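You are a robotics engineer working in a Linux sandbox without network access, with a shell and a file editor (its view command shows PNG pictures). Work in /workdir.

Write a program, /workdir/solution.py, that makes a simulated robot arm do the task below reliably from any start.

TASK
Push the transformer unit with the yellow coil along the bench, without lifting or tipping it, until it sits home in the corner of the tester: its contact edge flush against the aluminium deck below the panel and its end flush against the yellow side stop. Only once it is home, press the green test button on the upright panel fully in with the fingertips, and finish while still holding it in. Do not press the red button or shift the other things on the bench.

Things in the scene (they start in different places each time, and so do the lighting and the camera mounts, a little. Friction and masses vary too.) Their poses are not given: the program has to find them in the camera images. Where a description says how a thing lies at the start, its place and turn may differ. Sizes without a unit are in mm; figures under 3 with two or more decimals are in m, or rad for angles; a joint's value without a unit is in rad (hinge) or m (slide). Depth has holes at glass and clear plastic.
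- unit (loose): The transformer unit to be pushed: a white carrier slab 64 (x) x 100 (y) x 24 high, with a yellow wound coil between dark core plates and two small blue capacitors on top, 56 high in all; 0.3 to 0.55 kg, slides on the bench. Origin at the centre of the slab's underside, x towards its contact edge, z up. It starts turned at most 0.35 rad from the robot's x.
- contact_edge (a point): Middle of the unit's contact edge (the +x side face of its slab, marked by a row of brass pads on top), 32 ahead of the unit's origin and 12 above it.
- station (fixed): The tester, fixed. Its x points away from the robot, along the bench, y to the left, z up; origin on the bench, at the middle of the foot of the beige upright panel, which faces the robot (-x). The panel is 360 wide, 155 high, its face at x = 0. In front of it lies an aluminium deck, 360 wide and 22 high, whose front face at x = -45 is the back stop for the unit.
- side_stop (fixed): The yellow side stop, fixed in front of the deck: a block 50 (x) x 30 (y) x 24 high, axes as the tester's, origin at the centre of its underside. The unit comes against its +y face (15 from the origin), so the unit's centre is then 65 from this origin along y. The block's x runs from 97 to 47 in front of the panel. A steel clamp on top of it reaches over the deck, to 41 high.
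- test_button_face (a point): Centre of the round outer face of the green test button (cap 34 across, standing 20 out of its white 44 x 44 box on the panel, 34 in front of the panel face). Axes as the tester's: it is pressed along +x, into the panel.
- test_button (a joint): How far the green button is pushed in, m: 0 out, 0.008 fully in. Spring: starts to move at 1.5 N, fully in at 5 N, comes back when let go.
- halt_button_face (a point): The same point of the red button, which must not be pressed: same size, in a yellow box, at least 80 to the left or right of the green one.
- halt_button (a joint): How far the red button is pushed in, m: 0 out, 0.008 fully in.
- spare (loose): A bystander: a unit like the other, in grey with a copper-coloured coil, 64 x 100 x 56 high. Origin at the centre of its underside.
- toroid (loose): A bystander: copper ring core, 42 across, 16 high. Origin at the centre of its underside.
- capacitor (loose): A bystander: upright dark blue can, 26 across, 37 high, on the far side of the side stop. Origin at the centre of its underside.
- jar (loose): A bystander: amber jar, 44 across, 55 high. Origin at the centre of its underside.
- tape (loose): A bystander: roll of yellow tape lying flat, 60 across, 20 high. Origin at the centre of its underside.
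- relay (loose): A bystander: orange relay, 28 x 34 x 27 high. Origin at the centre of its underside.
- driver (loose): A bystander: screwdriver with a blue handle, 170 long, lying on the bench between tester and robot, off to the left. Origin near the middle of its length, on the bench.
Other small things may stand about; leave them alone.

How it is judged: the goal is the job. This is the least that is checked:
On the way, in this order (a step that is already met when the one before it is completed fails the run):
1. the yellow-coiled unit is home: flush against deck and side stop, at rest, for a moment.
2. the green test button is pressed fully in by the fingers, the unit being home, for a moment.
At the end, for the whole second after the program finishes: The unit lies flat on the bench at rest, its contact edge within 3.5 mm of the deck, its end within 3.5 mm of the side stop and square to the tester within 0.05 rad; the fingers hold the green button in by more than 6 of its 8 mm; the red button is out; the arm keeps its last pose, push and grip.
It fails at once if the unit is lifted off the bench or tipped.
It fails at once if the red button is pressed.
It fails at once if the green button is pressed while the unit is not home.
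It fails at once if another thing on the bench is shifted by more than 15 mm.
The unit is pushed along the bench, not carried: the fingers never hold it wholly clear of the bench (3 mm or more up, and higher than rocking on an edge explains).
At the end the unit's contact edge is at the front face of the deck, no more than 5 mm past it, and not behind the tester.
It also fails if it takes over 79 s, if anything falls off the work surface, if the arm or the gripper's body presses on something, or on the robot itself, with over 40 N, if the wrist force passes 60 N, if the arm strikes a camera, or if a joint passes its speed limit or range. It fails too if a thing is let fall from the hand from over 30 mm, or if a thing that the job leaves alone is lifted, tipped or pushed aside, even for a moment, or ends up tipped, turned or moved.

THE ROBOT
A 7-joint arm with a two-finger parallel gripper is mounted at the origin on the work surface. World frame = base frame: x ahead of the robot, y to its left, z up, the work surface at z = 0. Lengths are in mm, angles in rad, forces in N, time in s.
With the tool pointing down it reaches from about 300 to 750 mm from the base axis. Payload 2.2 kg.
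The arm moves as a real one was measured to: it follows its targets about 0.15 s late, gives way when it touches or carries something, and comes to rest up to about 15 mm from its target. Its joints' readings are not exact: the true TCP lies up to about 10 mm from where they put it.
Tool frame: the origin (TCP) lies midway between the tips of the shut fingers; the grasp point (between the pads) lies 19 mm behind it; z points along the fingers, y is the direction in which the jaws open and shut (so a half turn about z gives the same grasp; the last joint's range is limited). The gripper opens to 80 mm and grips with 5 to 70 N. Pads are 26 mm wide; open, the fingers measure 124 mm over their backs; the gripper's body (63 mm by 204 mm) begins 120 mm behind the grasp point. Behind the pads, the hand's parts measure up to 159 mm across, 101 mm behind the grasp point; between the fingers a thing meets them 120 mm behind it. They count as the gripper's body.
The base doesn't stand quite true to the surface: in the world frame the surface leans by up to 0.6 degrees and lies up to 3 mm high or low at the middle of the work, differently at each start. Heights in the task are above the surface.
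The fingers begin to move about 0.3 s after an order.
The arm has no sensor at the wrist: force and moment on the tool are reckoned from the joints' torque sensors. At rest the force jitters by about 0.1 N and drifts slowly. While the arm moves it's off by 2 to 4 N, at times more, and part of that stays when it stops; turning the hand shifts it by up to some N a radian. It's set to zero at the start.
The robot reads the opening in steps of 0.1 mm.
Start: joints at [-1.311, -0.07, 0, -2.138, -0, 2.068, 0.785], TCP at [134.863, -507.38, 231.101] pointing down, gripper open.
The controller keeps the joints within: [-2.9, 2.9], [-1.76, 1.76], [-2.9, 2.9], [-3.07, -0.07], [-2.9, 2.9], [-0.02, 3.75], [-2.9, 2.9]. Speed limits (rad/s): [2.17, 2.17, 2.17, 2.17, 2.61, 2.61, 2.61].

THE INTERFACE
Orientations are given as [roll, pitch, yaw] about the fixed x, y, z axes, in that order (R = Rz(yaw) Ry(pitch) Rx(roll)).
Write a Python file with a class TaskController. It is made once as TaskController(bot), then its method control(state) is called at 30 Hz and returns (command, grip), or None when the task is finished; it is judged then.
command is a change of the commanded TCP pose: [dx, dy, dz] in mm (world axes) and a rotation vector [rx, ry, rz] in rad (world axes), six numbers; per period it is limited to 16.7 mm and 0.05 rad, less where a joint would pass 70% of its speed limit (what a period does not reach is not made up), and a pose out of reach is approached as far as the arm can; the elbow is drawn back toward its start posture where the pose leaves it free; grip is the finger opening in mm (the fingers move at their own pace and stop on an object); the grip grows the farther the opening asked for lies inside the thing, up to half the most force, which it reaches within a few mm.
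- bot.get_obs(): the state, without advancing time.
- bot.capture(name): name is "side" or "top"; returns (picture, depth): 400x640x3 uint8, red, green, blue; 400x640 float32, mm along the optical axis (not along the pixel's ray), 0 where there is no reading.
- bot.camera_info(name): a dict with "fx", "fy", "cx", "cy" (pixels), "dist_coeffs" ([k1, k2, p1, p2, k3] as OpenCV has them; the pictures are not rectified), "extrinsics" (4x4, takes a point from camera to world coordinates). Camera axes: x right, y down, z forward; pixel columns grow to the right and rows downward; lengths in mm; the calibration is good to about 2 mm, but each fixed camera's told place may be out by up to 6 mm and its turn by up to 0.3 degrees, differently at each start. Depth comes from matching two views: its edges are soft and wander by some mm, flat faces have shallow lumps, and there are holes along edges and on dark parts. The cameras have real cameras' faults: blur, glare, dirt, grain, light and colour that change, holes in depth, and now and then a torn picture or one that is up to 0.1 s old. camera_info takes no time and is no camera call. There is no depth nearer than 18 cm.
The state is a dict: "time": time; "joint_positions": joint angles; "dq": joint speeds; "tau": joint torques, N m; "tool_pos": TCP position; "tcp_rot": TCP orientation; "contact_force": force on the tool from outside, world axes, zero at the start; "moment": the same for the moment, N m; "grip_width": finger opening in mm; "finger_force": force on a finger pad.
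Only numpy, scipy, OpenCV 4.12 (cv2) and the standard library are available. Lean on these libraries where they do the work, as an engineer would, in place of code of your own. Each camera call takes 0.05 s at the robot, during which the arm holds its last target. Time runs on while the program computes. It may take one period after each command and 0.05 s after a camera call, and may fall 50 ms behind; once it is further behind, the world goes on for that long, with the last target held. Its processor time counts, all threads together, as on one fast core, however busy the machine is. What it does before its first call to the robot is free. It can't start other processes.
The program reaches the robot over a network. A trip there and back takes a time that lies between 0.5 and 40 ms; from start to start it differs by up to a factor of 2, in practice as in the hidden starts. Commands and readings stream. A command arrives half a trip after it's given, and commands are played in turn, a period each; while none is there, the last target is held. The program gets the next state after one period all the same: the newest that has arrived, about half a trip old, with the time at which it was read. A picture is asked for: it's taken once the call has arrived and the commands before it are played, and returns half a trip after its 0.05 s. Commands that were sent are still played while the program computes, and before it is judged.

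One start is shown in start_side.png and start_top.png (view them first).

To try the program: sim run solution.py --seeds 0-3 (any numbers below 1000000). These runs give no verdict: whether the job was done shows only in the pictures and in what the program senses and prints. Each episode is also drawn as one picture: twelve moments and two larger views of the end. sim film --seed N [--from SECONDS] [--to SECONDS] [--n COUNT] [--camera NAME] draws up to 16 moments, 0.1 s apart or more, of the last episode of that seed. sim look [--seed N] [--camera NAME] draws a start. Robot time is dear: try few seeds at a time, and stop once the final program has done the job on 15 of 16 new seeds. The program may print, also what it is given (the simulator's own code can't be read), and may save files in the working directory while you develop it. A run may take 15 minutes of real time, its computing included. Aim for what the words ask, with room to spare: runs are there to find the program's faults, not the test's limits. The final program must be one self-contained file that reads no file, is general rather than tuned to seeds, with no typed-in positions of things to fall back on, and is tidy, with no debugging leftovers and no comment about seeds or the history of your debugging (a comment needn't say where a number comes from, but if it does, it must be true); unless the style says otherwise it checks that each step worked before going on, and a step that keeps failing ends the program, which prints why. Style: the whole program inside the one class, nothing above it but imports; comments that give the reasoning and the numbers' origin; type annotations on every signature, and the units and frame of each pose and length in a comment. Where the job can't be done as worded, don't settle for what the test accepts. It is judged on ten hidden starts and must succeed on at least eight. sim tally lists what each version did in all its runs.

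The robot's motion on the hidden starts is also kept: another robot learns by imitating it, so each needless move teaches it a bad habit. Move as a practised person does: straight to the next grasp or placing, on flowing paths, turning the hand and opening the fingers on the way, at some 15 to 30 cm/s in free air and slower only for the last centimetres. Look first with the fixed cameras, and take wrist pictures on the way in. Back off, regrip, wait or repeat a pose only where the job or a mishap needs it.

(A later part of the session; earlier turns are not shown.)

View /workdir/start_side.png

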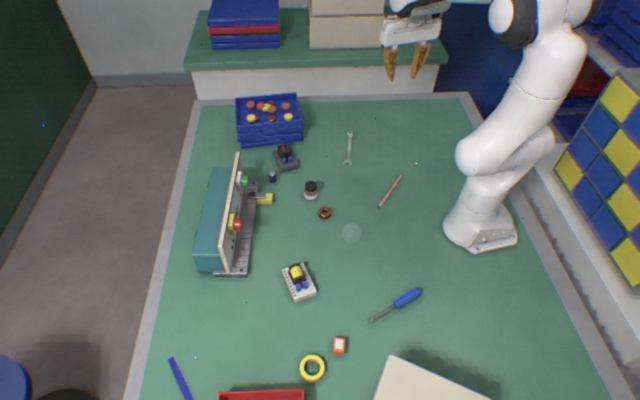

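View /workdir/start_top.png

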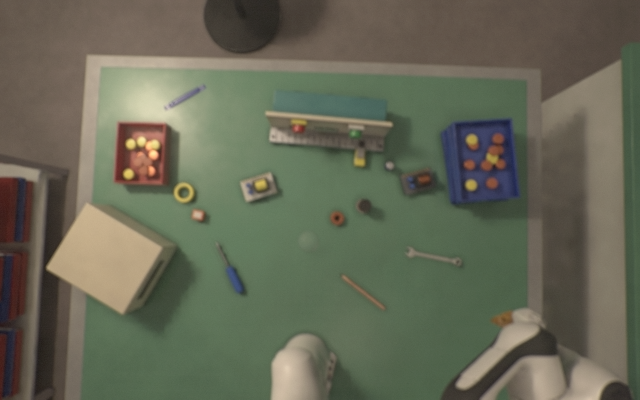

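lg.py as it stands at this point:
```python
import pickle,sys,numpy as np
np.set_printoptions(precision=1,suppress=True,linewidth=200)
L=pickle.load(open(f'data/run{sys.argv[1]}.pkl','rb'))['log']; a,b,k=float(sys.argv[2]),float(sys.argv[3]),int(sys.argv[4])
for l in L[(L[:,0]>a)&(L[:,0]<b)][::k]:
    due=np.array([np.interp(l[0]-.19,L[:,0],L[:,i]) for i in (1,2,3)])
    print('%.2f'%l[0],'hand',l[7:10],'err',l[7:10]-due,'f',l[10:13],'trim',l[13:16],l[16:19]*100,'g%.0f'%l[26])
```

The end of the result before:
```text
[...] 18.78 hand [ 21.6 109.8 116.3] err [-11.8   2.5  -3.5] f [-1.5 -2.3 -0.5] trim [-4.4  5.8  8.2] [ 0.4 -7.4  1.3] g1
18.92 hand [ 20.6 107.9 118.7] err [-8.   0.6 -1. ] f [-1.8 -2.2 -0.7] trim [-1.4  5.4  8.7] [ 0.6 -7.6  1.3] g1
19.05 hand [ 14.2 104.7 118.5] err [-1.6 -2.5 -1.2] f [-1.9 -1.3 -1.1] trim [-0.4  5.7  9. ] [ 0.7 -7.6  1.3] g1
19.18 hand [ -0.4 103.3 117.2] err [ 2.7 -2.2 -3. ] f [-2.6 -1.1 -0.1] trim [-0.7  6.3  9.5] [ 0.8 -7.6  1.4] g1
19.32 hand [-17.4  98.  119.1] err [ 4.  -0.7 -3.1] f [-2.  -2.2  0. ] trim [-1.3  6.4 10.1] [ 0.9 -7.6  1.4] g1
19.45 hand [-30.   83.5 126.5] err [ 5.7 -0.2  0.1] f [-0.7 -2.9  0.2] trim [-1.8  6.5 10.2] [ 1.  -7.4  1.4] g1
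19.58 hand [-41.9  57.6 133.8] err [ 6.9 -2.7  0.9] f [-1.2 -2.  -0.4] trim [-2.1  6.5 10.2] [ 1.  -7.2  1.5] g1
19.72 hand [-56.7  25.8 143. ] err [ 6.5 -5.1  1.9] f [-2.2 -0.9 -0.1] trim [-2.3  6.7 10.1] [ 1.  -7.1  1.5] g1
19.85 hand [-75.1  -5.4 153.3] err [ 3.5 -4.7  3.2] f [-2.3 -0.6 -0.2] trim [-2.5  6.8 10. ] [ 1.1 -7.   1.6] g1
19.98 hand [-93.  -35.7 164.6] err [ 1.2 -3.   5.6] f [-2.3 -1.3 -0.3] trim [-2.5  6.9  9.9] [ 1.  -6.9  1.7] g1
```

```bash
cd /workdir; python3 lg.py 2 4.4 5.7 2;  python3 lg.py 27 3.5 7.3 4; python3 lg.py 19 5.5 10 4; python3 - <<'E'
import pickle,numpy as np
np.set_printoptions(precision=2,suppress=True,linewidth=200)
for s,a,b in((19,8.8,12.4),(11,14.8,17.5)):
    L=pickle.load(open(f'data/run{s}.pkl','rb'))['log']
    for l in L[(L[:,0]>a)&(L[:,0]<b)][::4]: print(l[0].round(2),l[4:7],l[19:26])
E
```

```text
4.42 hand [-238.8  279.2   81.2] err [-6.8 -5.3  6.9] f [-0.5 -0.7 -0.5] trim [ 5.4  4.2 -2.5] [ 0.5 -1.1 -0.2] g73
4.48 hand [-237.8  283.7   73.3] err [-5.9 -6.4  6.3] f [ 0.1 -0.8 -0. ] trim [ 6.2  5.  -3.3] [ 1.  -0.7 -0.4] g73
4.55 hand [-236.4  285.8   65. ] err [-4.4 -7.8  5.6] f [ 0.8 -0.2 -0.7] trim [ 6.9  6.  -4.1] [ 1.5 -0.4 -0.6] g73
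4.62 hand [-234.8  286.2   56.2] err [-2.9 -9.1  4.4] f [0.1 0.1 0. ] trim [ 7.4  7.3 -4.8] [ 2.1 -0.1 -0.8] g73
4.68 hand [-233.6  285.8   47.8] err [ -1.6 -10.1   3.1] f [0.2 1.3 0.6] trim [ 7.7  8.8 -5.3] [ 2.7  0.2 -1.1] g73
4.75 hand [-232.1  285.7   40.8] err [ -0.2 -10.3   3. ] f [-0.2  0.6  1.2] trim [ 7.8 10.4 -5.8] [ 3.4  0.5 -1.3] g73
4.82 hand [-230.1  286.6   35.9] err [ 1.9 -9.4  4.2] f [-0.8  0.7  1.2] trim [ 7.5 12.  -6.4] [ 4.1  0.7 -1.4] g73
4.88 hand [-227.8  289.    32.2] err [ 4.1 -7.   6. ] f [-0.7  0.6  0.7] trim [ 7.  13.2 -7.3] [ 4.6  1.  -1.6] g73
4.95 hand [-225.5  291.8   28.7] err [ 6.3 -4.1  7.5] f [-0.1  0.6  0.4] trim [ 6.  14.  -8.5] [ 5.   1.3 -1.7] g73
5.02 hand [-224.   293.9   24.4] err [ 7.2 -1.7  7.4] f [-0.2 -0.2  0.5] trim [ 4.8 14.4 -9.7] [ 5.1  1.5 -1.7] g73
5.08 hand [-223.8  295.2   19.1] err [6.1 0.3 5.5] f [-0.3  0.2  0.7] trim [  3.8  14.4 -10.8] [ 5.1  1.6 -1.7] g73
5.15 hand [-224.4  296.1   13.7] err [3.6 2.1 2.4] f [-0.1  0.7  0.7] trim [  3.1  14.2 -11.3] [ 4.9  1.5 -1.7] g73
5.22 hand [-224.8  296.5    9. ] err [ 0.8  3.7 -0.9] f [0.5 0.9 0.5] trim [  2.8  13.6 -11.3] [ 4.6  1.3 -1.6] g73
5.28 hand [-224.1  296.6    6. ] err [-1.1  5.1 -3.5] f [ 3.6  1.5 -6.2] trim [  2.9  12.8 -10.8] [ 4.2  1.  -1.5] g73
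5.35 hand [-222.8  296.8    3.8] err [-2.4  6.6 -5.6] f [ 10.1   2.7 -18.2] trim [ 3.3 11.8 -9.9] [ 3.8  0.7 -1.4] g73
5.42 hand [-222.2  296.8    3.4] err [-4.3  8.  -6. ] f [ 11.2   1.4 -16.9] trim [ 7.9 -1.3 -8.9] [ 3.5  0.4 -1.5] g73
5.48 hand [-221.1  296.6    3.8] err [-6.   9.6 -5.5] f [  9.3  -0.2 -11.5] trim [ 2.3 -2.7 -8. ] [ 3.2  0.1 -1.6] g73
5.55 hand [-219.4  295.9    4.4] err [-3.9  7.2 -4.9] f [ 5.7 -0.7 -6.5] trim [-3.6 -4.  -7.1] [ 2.9 -0.1 -1.6] g73
5.62 hand [-219.5  295.7    4.4] err [ 4.1 -0.8 -4.9] f [ 2.6 -0.9 -4.5] trim [-9.7 -5.4 -6.3] [ 2.6 -0.2 -1.5] g73
5.68 hand [-221.1  295.6    4.7] err [ 3.5 -0.7 -4.7] f [-0.7 -0.4 -3.5] trim [-10.3  -5.3  -5.5] [ 2.3 -0.4 -1.3] g73
3.52 hand [-253.8 -229.5  132.5] err [-0.8  3.5 -1.3] f [-0.1 -0.1 -0.8] trim [1.4 0.9 1.4] [-1.2 -2.   1.3] g74
3.65 hand [-244.  -199.2  125.7] err [-1.1  3.6 -0.9] f [-0.1 -0.5  0.1] trim [1.5 0.8 1.4] [-1.2 -2.   1.4] g74
3.78 hand [-235.3 -169.3  119.7] err [-2.2  3.2  0.8] f [-0.1 -0.6 -0. ] trim [1.5 0.7 1.4] [-1.2 -2.1  1.4] g74
3.92 hand [-227.2 -140.3  113.6] err [-3.8  2.4  3.9] f [ 0.3  0.1 -0.2] trim [1.7 0.5 1.3] [-1.2 -2.1  1.4] g74
4.05 hand [-219.6 -114.   104.8] err [-5.1  1.3  6.1] f [-0.2 -0.5 -0.3] trim [2.  0.4 0.9] [-1.1 -2.1  1.4] g74
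4.18 hand [-212.9  -93.    92.8] err [-5.7 -0.1  6.9] f [-0.2 -0.1 -0.3] trim [ 2.8  0.4 -0. ] [-0.8 -2.   1.2] g74
4.32 hand [-208.6  -79.4   77.7] err [-6.1 -1.4  6.1] f [ 0.4  0.2 -0. ] trim [ 4.2  0.6 -1.5] [-0.4 -1.8  0.7] g74
4.45 hand [-206.2  -72.2   61.1] err [-5.9 -0.9  4.7] f [-0.7 -0.9  0. ] trim [ 5.9  1.  -3. ] [ 0.1 -1.5  0.1] g74
4.58 hand [-205.4  -69.8   44.5] err [-5.5  0.1  2.7] f [ 0.3 -0.2 -0.1] trim [ 7.6  1.  -4.1] [ 0.3 -1.3 -0.6] g74
4.72 hand [-203.4  -70.6   30.3] err [-3.6 -0.7  0.8] f [0.1 1.  0.6] trim [ 9.   1.1 -4.5] [ 0.6 -1.1 -1.2] g74
4.85 hand [-200.1  -71.1   18.9] err [-0.7 -1.3 -0.5] f [0.4 1.9 0.7] trim [ 9.6  1.5 -4.5] [ 0.8 -1.  -1.6] g74
4.98 hand [-195.5  -69.4   11.1] err [ 1.3 -0.  -1.5] f [0.2 2.  0.1] trim [ 9.4  1.7 -4.1] [ 0.9 -1.1 -1.9] g74
5.12 hand [-189.6  -67.9    7.3] err [ 2.1  0.6 -2.4] f [0.7 1.8 0.1] trim [ 8.7  1.5 -3.5] [ 1.  -1.1 -2. ] g74
5.25 hand [-182.8  -68.7    7. ] err [ 3.3 -1.2 -2.3] f [ 0.7  1.3 -0.7] trim [ 7.8  1.7 -2.6] [ 0.9 -1.1 -1.8] g74
5.38 hand [-176.6  -66.2    8.3] err [ 3.9 -1.2 -1.1] f [0.6 1.2 0.5] trim [ 6.6  2.1 -2.1] [ 0.8 -0.9 -1.7] g74
5.52 hand [-170.4  -59.9    9.6] err [ 3.  -0.2  0.2] f [1.  2.5 1.5] trim [ 5.6  2.3 -2.1] [ 0.6 -0.5 -1.5] g74
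5.65 hand [-162.6  -51.6   10.6] err [2.3 0.9 1.3] f [1.3 1.7 0.9] trim [ 4.8  2.1 -2.3] [ 0.4  0.  -1.3] g74
5.78 hand [-153.7  -42.6   10.9] err [2.  2.  1.6] f [1.4 1.7 1. ] trim [ 4.2  1.7 -2.8] [ 0.2  0.7 -1. ] g74
5.92 hand [-144.8  -34.5   10.8] err [1.8 2.3 1.5] f [1.  1.7 1.1] trim [ 3.7  1.1 -3.2] [-0.1  1.2 -0.7] g74
6.05 hand [-135.9  -27.    10.8] err [1.5 2.  1.4] f [1.1 2.2 1.1] trim [ 3.2  0.5 -3.6] [-0.4  1.6 -0.1] g74
6.18 hand [-127.2  -19.5   10.6] err [1.  1.7 1.3] f [ 1.7  2.6 -0.3] trim [ 2.9 -0.1 -4. ] [-0.7  1.8  0.7] g74
6.32 hand [-118.5  -12.4   10.4] err [0.6 1.  1.1] f [ 1.6  2.6 -0.3] trim [ 2.7 -0.4 -4.3] [-0.9  2.   1.5] g74
6.45 hand [-109.6   -5.2   10.4] err [0.3 0.4 1. ] f [2.  1.9 0. ] trim [ 2.6 -0.6 -4.6] [-1.1  2.   2. ] g74
6.58 hand [-100.5    2.3   10.2] err [0.2 0.1 0.9] f [ 2.9  2.1 -0.6] trim [ 2.5 -0.6 -4.9] [-1.2  2.1  2.4] g74
6.72 hand [-91.9   9.6   9.9] err [0.2 0.1 0.6] f [ 2.4  2.  -0.3] trim [ 2.5 -0.7 -5.2] [-1.3  2.1  2.7] g74
6.85 hand [-85.2  15.2   8.9] err [ 0.5  0.2 -0.4] f [ 2.   2.1 -0.3] trim [ 2.3 -0.7 -5.2] [-1.4  2.1  2.8] g74
6.98 hand [-81.7  17.5   7.4] err [ 1.   0.  -1.9] f [ 2.6  1.5 -1.6] trim [-0.3 -2.3 -4.7] [-1.4  2.   2.6] g74
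7.12 hand [-81.6  17.4   6.8] err [ 0.5 -0.7 -2.5] f [ 3.6  0.9 -4.5] trim [-5.1 -5.2 -3.9] [-1.3  1.9  2.3] g74
5.53 hand [-72.8  67.7  10.3] err [-0.7 -0.4  0.9] f [ 0.9 -0.5  1.2] trim [ 7.5  3.4 -0.6] [ 1.5 -1.3  1.1] g73
5.67 hand [-69.   62.9  10.3] err [-1.9  0.1  1. ] f [1.4 0.3 1.4] trim [ 7.9  3.4 -0.9] [ 1.7 -1.1  1.8] g73
5.80 hand [-63.6  57.5  10.3] err [-1.8 -0.2  1. ] f [1.3 0.6 0.6] trim [ 8.4  3.4 -1.2] [ 1.9 -1.1  2.2] g73
5.93 hand [-57.4  52.1  10.3] err [-1.2 -0.9  1. ] f [2.5 0.4 0.3] trim [ 8.8  3.6 -1.5] [ 2.  -1.1  2.5] g73
6.07 hand [-51.3  47.5  10.1] err [-0.8 -1.2  0.8] f [2.2 0.3 0.6] trim [ 9.1  4.  -1.7] [ 2.1 -1.1  2.7] g73
6.20 hand [-46.   44.6   9.8] err [-0.3 -0.8  0.4] f [ 1.2  0.5 -0.1] trim [12.8  0.3 -2.2] [ 2.2 -1.1  2.8] g73
6.33 hand [-42.6  43.4   9.4] err [ 1.4 -0.9  0.1] f [ 2. -0. -1.] trim [17.5 -4.7 -2.6] [ 2.1 -1.2  2.6] g73
6.47 hand [-38.3  40.2   9.4] err [ 5.6 -4.1  0.1] f [ 1.2 -0.7 -1. ] trim [22.3 -9.7 -2.9] [ 2.  -1.3  2.2] g73
6.60 hand [-33.5  35.4   9.1] err [10.5 -8.9 -0.2] f [ 4.1 -1.9 -3.1] trim [ 26.4 -14.5  -3.3] [ 1.8 -1.3  1.7] g73
6.73 hand [-32.5  34.1   9.1] err [ 11.5 -10.2  -0.2] f [ 7.3 -3.9 -5.6] trim [ 28.3 -18.3  -3.5] [ 1.4 -1.3  1.4] g73
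6.87 hand [-31.7  31.9   9.1] err [ 12.3 -12.4  -0.2] f [ 8.6 -5.  -6.4] trim [ 29.5 -21.4  -3.8] [ 0.9 -1.3  1.4] g73
7.00 hand [-31.   29.5   9. ] err [ 12.9 -14.8  -0.3] f [ 8.4 -5.  -5.6] trim [ 30.1 -23.9  -4. ] [ 0.4 -1.4  1.6] g73
7.13 hand [-30.2  26.6   8.7] err [ 13.7 -17.7  -0.6] f [ 9.1 -5.2 -6.1] trim [ 31.1 -26.8  -4.2] [ 0.1 -1.4  1.9] g73
7.27 hand [-30.   26.5   8.5] err [ 13.9 -17.7  -0.8] f [11.6 -5.9 -9.3] trim [ 30.7 -29.2  -4.3] [-0.2 -1.5  2.1] g73
7.40 hand [-30.   26.4   8.3] err [ 13.9 -17.9  -1. ] f [ 13.2  -6.9 -11.9] trim [ 29.2 -31.1  -4.3] [-0.4 -1.6  2.3] g73
7.53 hand [-30.1  26.1   8.3] err [ 13.8 -18.2  -1. ] f [ 12.8  -7.8 -12.1] trim [ 27.6 -32.5  -4.3] [-0.6 -1.7  2.5] g73
7.67 hand [-30.2  25.7   8.2] err [ 13.8 -18.6  -1.1] f [ 12.3  -8.  -12. ] trim [ 26.2 -33.6  -4.3] [-0.9 -1.9  2.6] g73
7.80 hand [-30.2  24.5   8.2] err [ 13.8 -19.8  -1.1] f [ 12.9  -7.9 -12.2] trim [ 24.8 -34.8  -4.2] [-1.  -2.   2.7] g73
7.93 hand [-30.3  23.4   8.1] err [ 13.6 -20.9  -1.2] f [ 11.7  -7.7 -11.7] trim [ 23.5 -36.   -4.2] [-1.  -2.2  2.8] g73
8.07 hand [-30.6  21.2   8.1] err [ 13.4 -23.1  -1.2] f [ 10.7  -7.4 -10.6] trim [ 22.9 -37.4  -4.1] [-1.  -2.4  2.8] g73
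8.20 hand [-30.7  18.6   8.1] err [ 13.2 -25.7  -1.2] f [ 10.2  -7.8 -10. ] trim [ 22.7 -38.7  -4. ] [-0.9 -2.6  2.8] g73
8.33 hand [-30.8  17.3   8.1] err [ 13.2 -27.   -1.2] f [10.1 -7.7 -9.9] trim [ 22.7 -40.   -3.9] [-0.7 -2.8  2.8] g73
8.47 hand [-30.8  16.    8.2] err [ 13.1 -28.3  -1.1] f [ 9.8 -7.5 -9.4] trim [ 22.8 -41.3  -3.9] [-0.6 -2.9  2.7] g73
8.60 hand [-30.8  14.4   8.2] err [ 13.1 -29.9  -1.1] f [ 9.1 -7.7 -9.5] trim [ 23.2 -42.7  -3.8] [-0.6 -3.   2.6] g73
8.73 hand [-30.8  13.6   8.2] err [ 13.1 -30.7  -1.1] f [ 9.4 -8.4 -9.9] trim [ 23.6 -43.7  -3.8] [-0.5 -3.   2.5] g73
8.87 hand [-33.2  18.8   8.3] err [ 10.8 -25.5  -1.1] f [ 9.6 -9.1 -9.6] trim [ 5.4 -8.3 -3.6] [-0.5 -3.1  2.4] g73
9.00 hand [-33.5  19.1   8.2] err [  7.4 -17.7  -1.1] f [ 7.9 -7.1 -9.6] trim [-4.9  1.4 -3.2] [-0.6 -3.1  2.3] g73
9.13 hand [-34.4  20.2   8.3] err [ 0.9 -0.8 -1. ] f [ 1.1  0.8 -6.9] trim [-10.2   6.5  -2.9] [-0.6 -2.8  2.1] g73
9.27 hand [-37.8  24.5   8.8] err [-0.6  1.7 -0.6] f [-1.3  3.9 -5.2] trim [-10.3   6.4  -2.7] [-0.4 -2.1  1.5] g73
9.40 hand [-41.5  28.7   9.4] err [-4.   5.8 -1.3] f [-0.5  2.5 -2.4] trim [-9.3  4.9 -2.4] [-0.2 -1.2  0.6] g73
9.53 hand [-41.9  29.1  11. ] err [-3.1  5.6 -5.9] f [0.2 0.9 1.3] trim [-8.2  3.2 -1.3] [ 0.1 -0.5 -0.3] g73
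9.67 hand [-39.3  29.2  20.2] err [  2.5   4.4 -11.1] f [0.3 0.1 1.7] trim [-8.2  2.1  0.7] [ 0.3  0.  -0.6] g73
9.80 hand [-37.8  27.9  41.6] err [ 7.7  1.7 -9.5] f [-0.6  0.5  2.1] trim [-9.4  1.6  2.8] [ 0.4  0.6 -0.5] g73
9.93 hand [-40.   25.8  67.4] err [ 7.3  0.7 -2.9] f [-1.5  0.9  0.9] trim [-10.9   1.4   3.8] [ 0.6  1.  -0.3] g73
8.83 [-0.31 -0.05 -0.17] [-0.1   0.44  0.08 -2.16 -0.24  2.76  1.34]
8.97 [-0.31 -0.05 -0.17] [-0.1   0.44  0.08 -2.16 -0.23  2.76  1.34]
9.1 [-0.31 -0.05 -0.17] [-0.08  0.43  0.06 -2.17 -0.23  2.78  1.34]
9.23 [-0.31 -0.05 -0.17] [-0.05  0.42  0.04 -2.2  -0.23  2.81  1.34]
9.37 [-0.31 -0.05 -0.18] [-0.03  0.41  0.03 -2.21 -0.23  2.82  1.34]
9.5 [-0.31 -0.04 -0.18] [-0.03  0.41  0.03 -2.22 -0.23  2.82  1.34]
9.63 [-0.31 -0.03 -0.19] [-0.03  0.39  0.03 -2.22 -0.21  2.82  1.34]
9.77 [-0.3  -0.02 -0.22] [-0.03  0.35  0.03 -2.23 -0.18  2.8   1.32]
9.9 [-0.27 -0.02 -0.26] [-0.04  0.29  0.03 -2.25 -0.15  2.77  1.29]
10.03 [-0.23 -0.02 -0.34] [-0.05  0.23  0.04 -2.29 -0.13  2.76  1.25]
10.17 [-0.18 -0.02 -0.42] [-0.07  0.18  0.04 -2.32 -0.11  2.78  1.19]
10.3 [-0.13 -0.03 -0.5 ] [-0.1   0.15  0.04 -2.37 -0.11  2.87  1.11]
10.43 [-0.09 -0.03 -0.56] [-0.14  0.15  0.04 -2.41 -0.1   2.99  1.02]
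10.57 [-0.07 -0.03 -0.6 ] [-0.17  0.15  0.05 -2.44 -0.08  3.1   0.94]
10.7 [-0.06 -0.03 -0.62] [-0.22  0.17  0.08 -2.46 -0.08  3.18  0.88]
10.83 [-0.05 -0.03 -0.62] [-0.26  0.19  0.11 -2.46 -0.08  3.24  0.84]
11.09 [-0.05 -0.03 -0.62] [-0.26  0.21  0.11 -2.46 -0.08  3.29  0.82]
11.22 [-0.05 -0.03 -0.62] [-0.26  0.21  0.11 -2.45 -0.08  3.29  0.82]
11.36 [-0.05 -0.03 -0.62] [-0.26  0.21  0.11 -2.45 -0.08  3.29  0.82]
11.49 [-0.05 -0.03 -0.62] [-0.25  0.23  0.11 -2.43 -0.08  3.29  0.82]
11.62 [-0.05 -0.03 -0.62] [-0.23  0.25  0.09 -2.4  -0.07  3.29  0.82]
11.76 [-0.05 -0.03 -0.62] [-0.22  0.27  0.07 -2.37 -0.07  3.29  0.82]
11.89 [-0.05 -0.03 -0.62] [-0.2   0.28  0.06 -2.35 -0.06  3.28  0.82]
12.02 [-0.05 -0.03 -0.62] [-0.19  0.29  0.05 -2.33 -0.06  3.26  0.82]
12.16 [-0.05 -0.03 -0.62] [-0.19  0.29  0.05 -2.32 -0.06  3.23  0.82]
12.29 [-0.05 -0.03 -0.62] [-0.19  0.29  0.05 -2.31 -0.06  3.22  0.82]
14.82 [ 0.03 -0.2  -0.  ] [ 0.06  0.44 -0.08 -2.1  -0.27  2.52  1.04]
14.96 [ 0.03 -0.2  -0.  ] [ 0.07  0.44 -0.08 -2.1  -0.27  2.52  1.04]
15.09 [ 0.03 -0.19 -0.01] [ 0.08  0.44 -0.08 -2.1  -0.27  2.52  1.04]
15.22 [ 0.03 -0.16 -0.04] [ 0.08  0.43 -0.08 -2.1  -0.27  2.52  1.04]
15.36 [ 0.03 -0.12 -0.08] [ 0.08  0.42 -0.09 -2.11 -0.27  2.52  1.04]
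15.49 [ 0.03 -0.07 -0.14] [ 0.07  0.37 -0.09 -2.14 -0.25  2.52  1.03]
15.62 [ 0.03 -0.02 -0.21] [ 0.05  0.29 -0.09 -2.21 -0.21  2.56  0.99]
15.76 [ 0.04  0.01 -0.31] [ 0.02  0.2  -0.07 -2.3  -0.14  2.63  0.92]
15.89 [ 0.05  0.03 -0.41] [ 0.    0.12 -0.05 -2.4  -0.07  2.74  0.86]
16.02 [ 0.06  0.04 -0.51] [-0.    0.06 -0.03 -2.5  -0.03  2.88  0.82]
16.16 [ 0.07  0.04 -0.57] [-0.    0.03 -0.02 -2.58 -0.02  3.05  0.82]
16.29 [ 0.07  0.05 -0.61] [ 0.02  0.03 -0.05 -2.63 -0.12  3.17  0.88]
16.42 [ 0.08  0.05 -0.62] [ 0.13  0.03 -0.2  -2.64 -0.3   3.22  1.02]
16.56 [ 0.08  0.05 -0.62] [ 0.3   0.03 -0.4  -2.64 -0.42  3.25  1.13]
16.82 [ 0.08  0.05 -0.62] [ 0.51  0.05 -0.6  -2.65 -0.44  3.29  1.16]
16.95 [ 0.08  0.05 -0.62] [ 0.52  0.06 -0.6  -2.65 -0.43  3.31  1.16]
17.08 [ 0.08  0.05 -0.62] [ 0.5   0.08 -0.58 -2.65 -0.43  3.33  1.16]
17.22 [ 0.08  0.05 -0.62] [ 0.43  0.09 -0.52 -2.63 -0.43  3.34  1.16]
17.35 [ 0.08  0.05 -0.62] [ 0.36  0.11 -0.45 -2.6  -0.43  3.34  1.17]
17.48 [ 0.08  0.05 -0.62] [ 0.31  0.13 -0.4  -2.58 -0.43  3.34  1.17]
```

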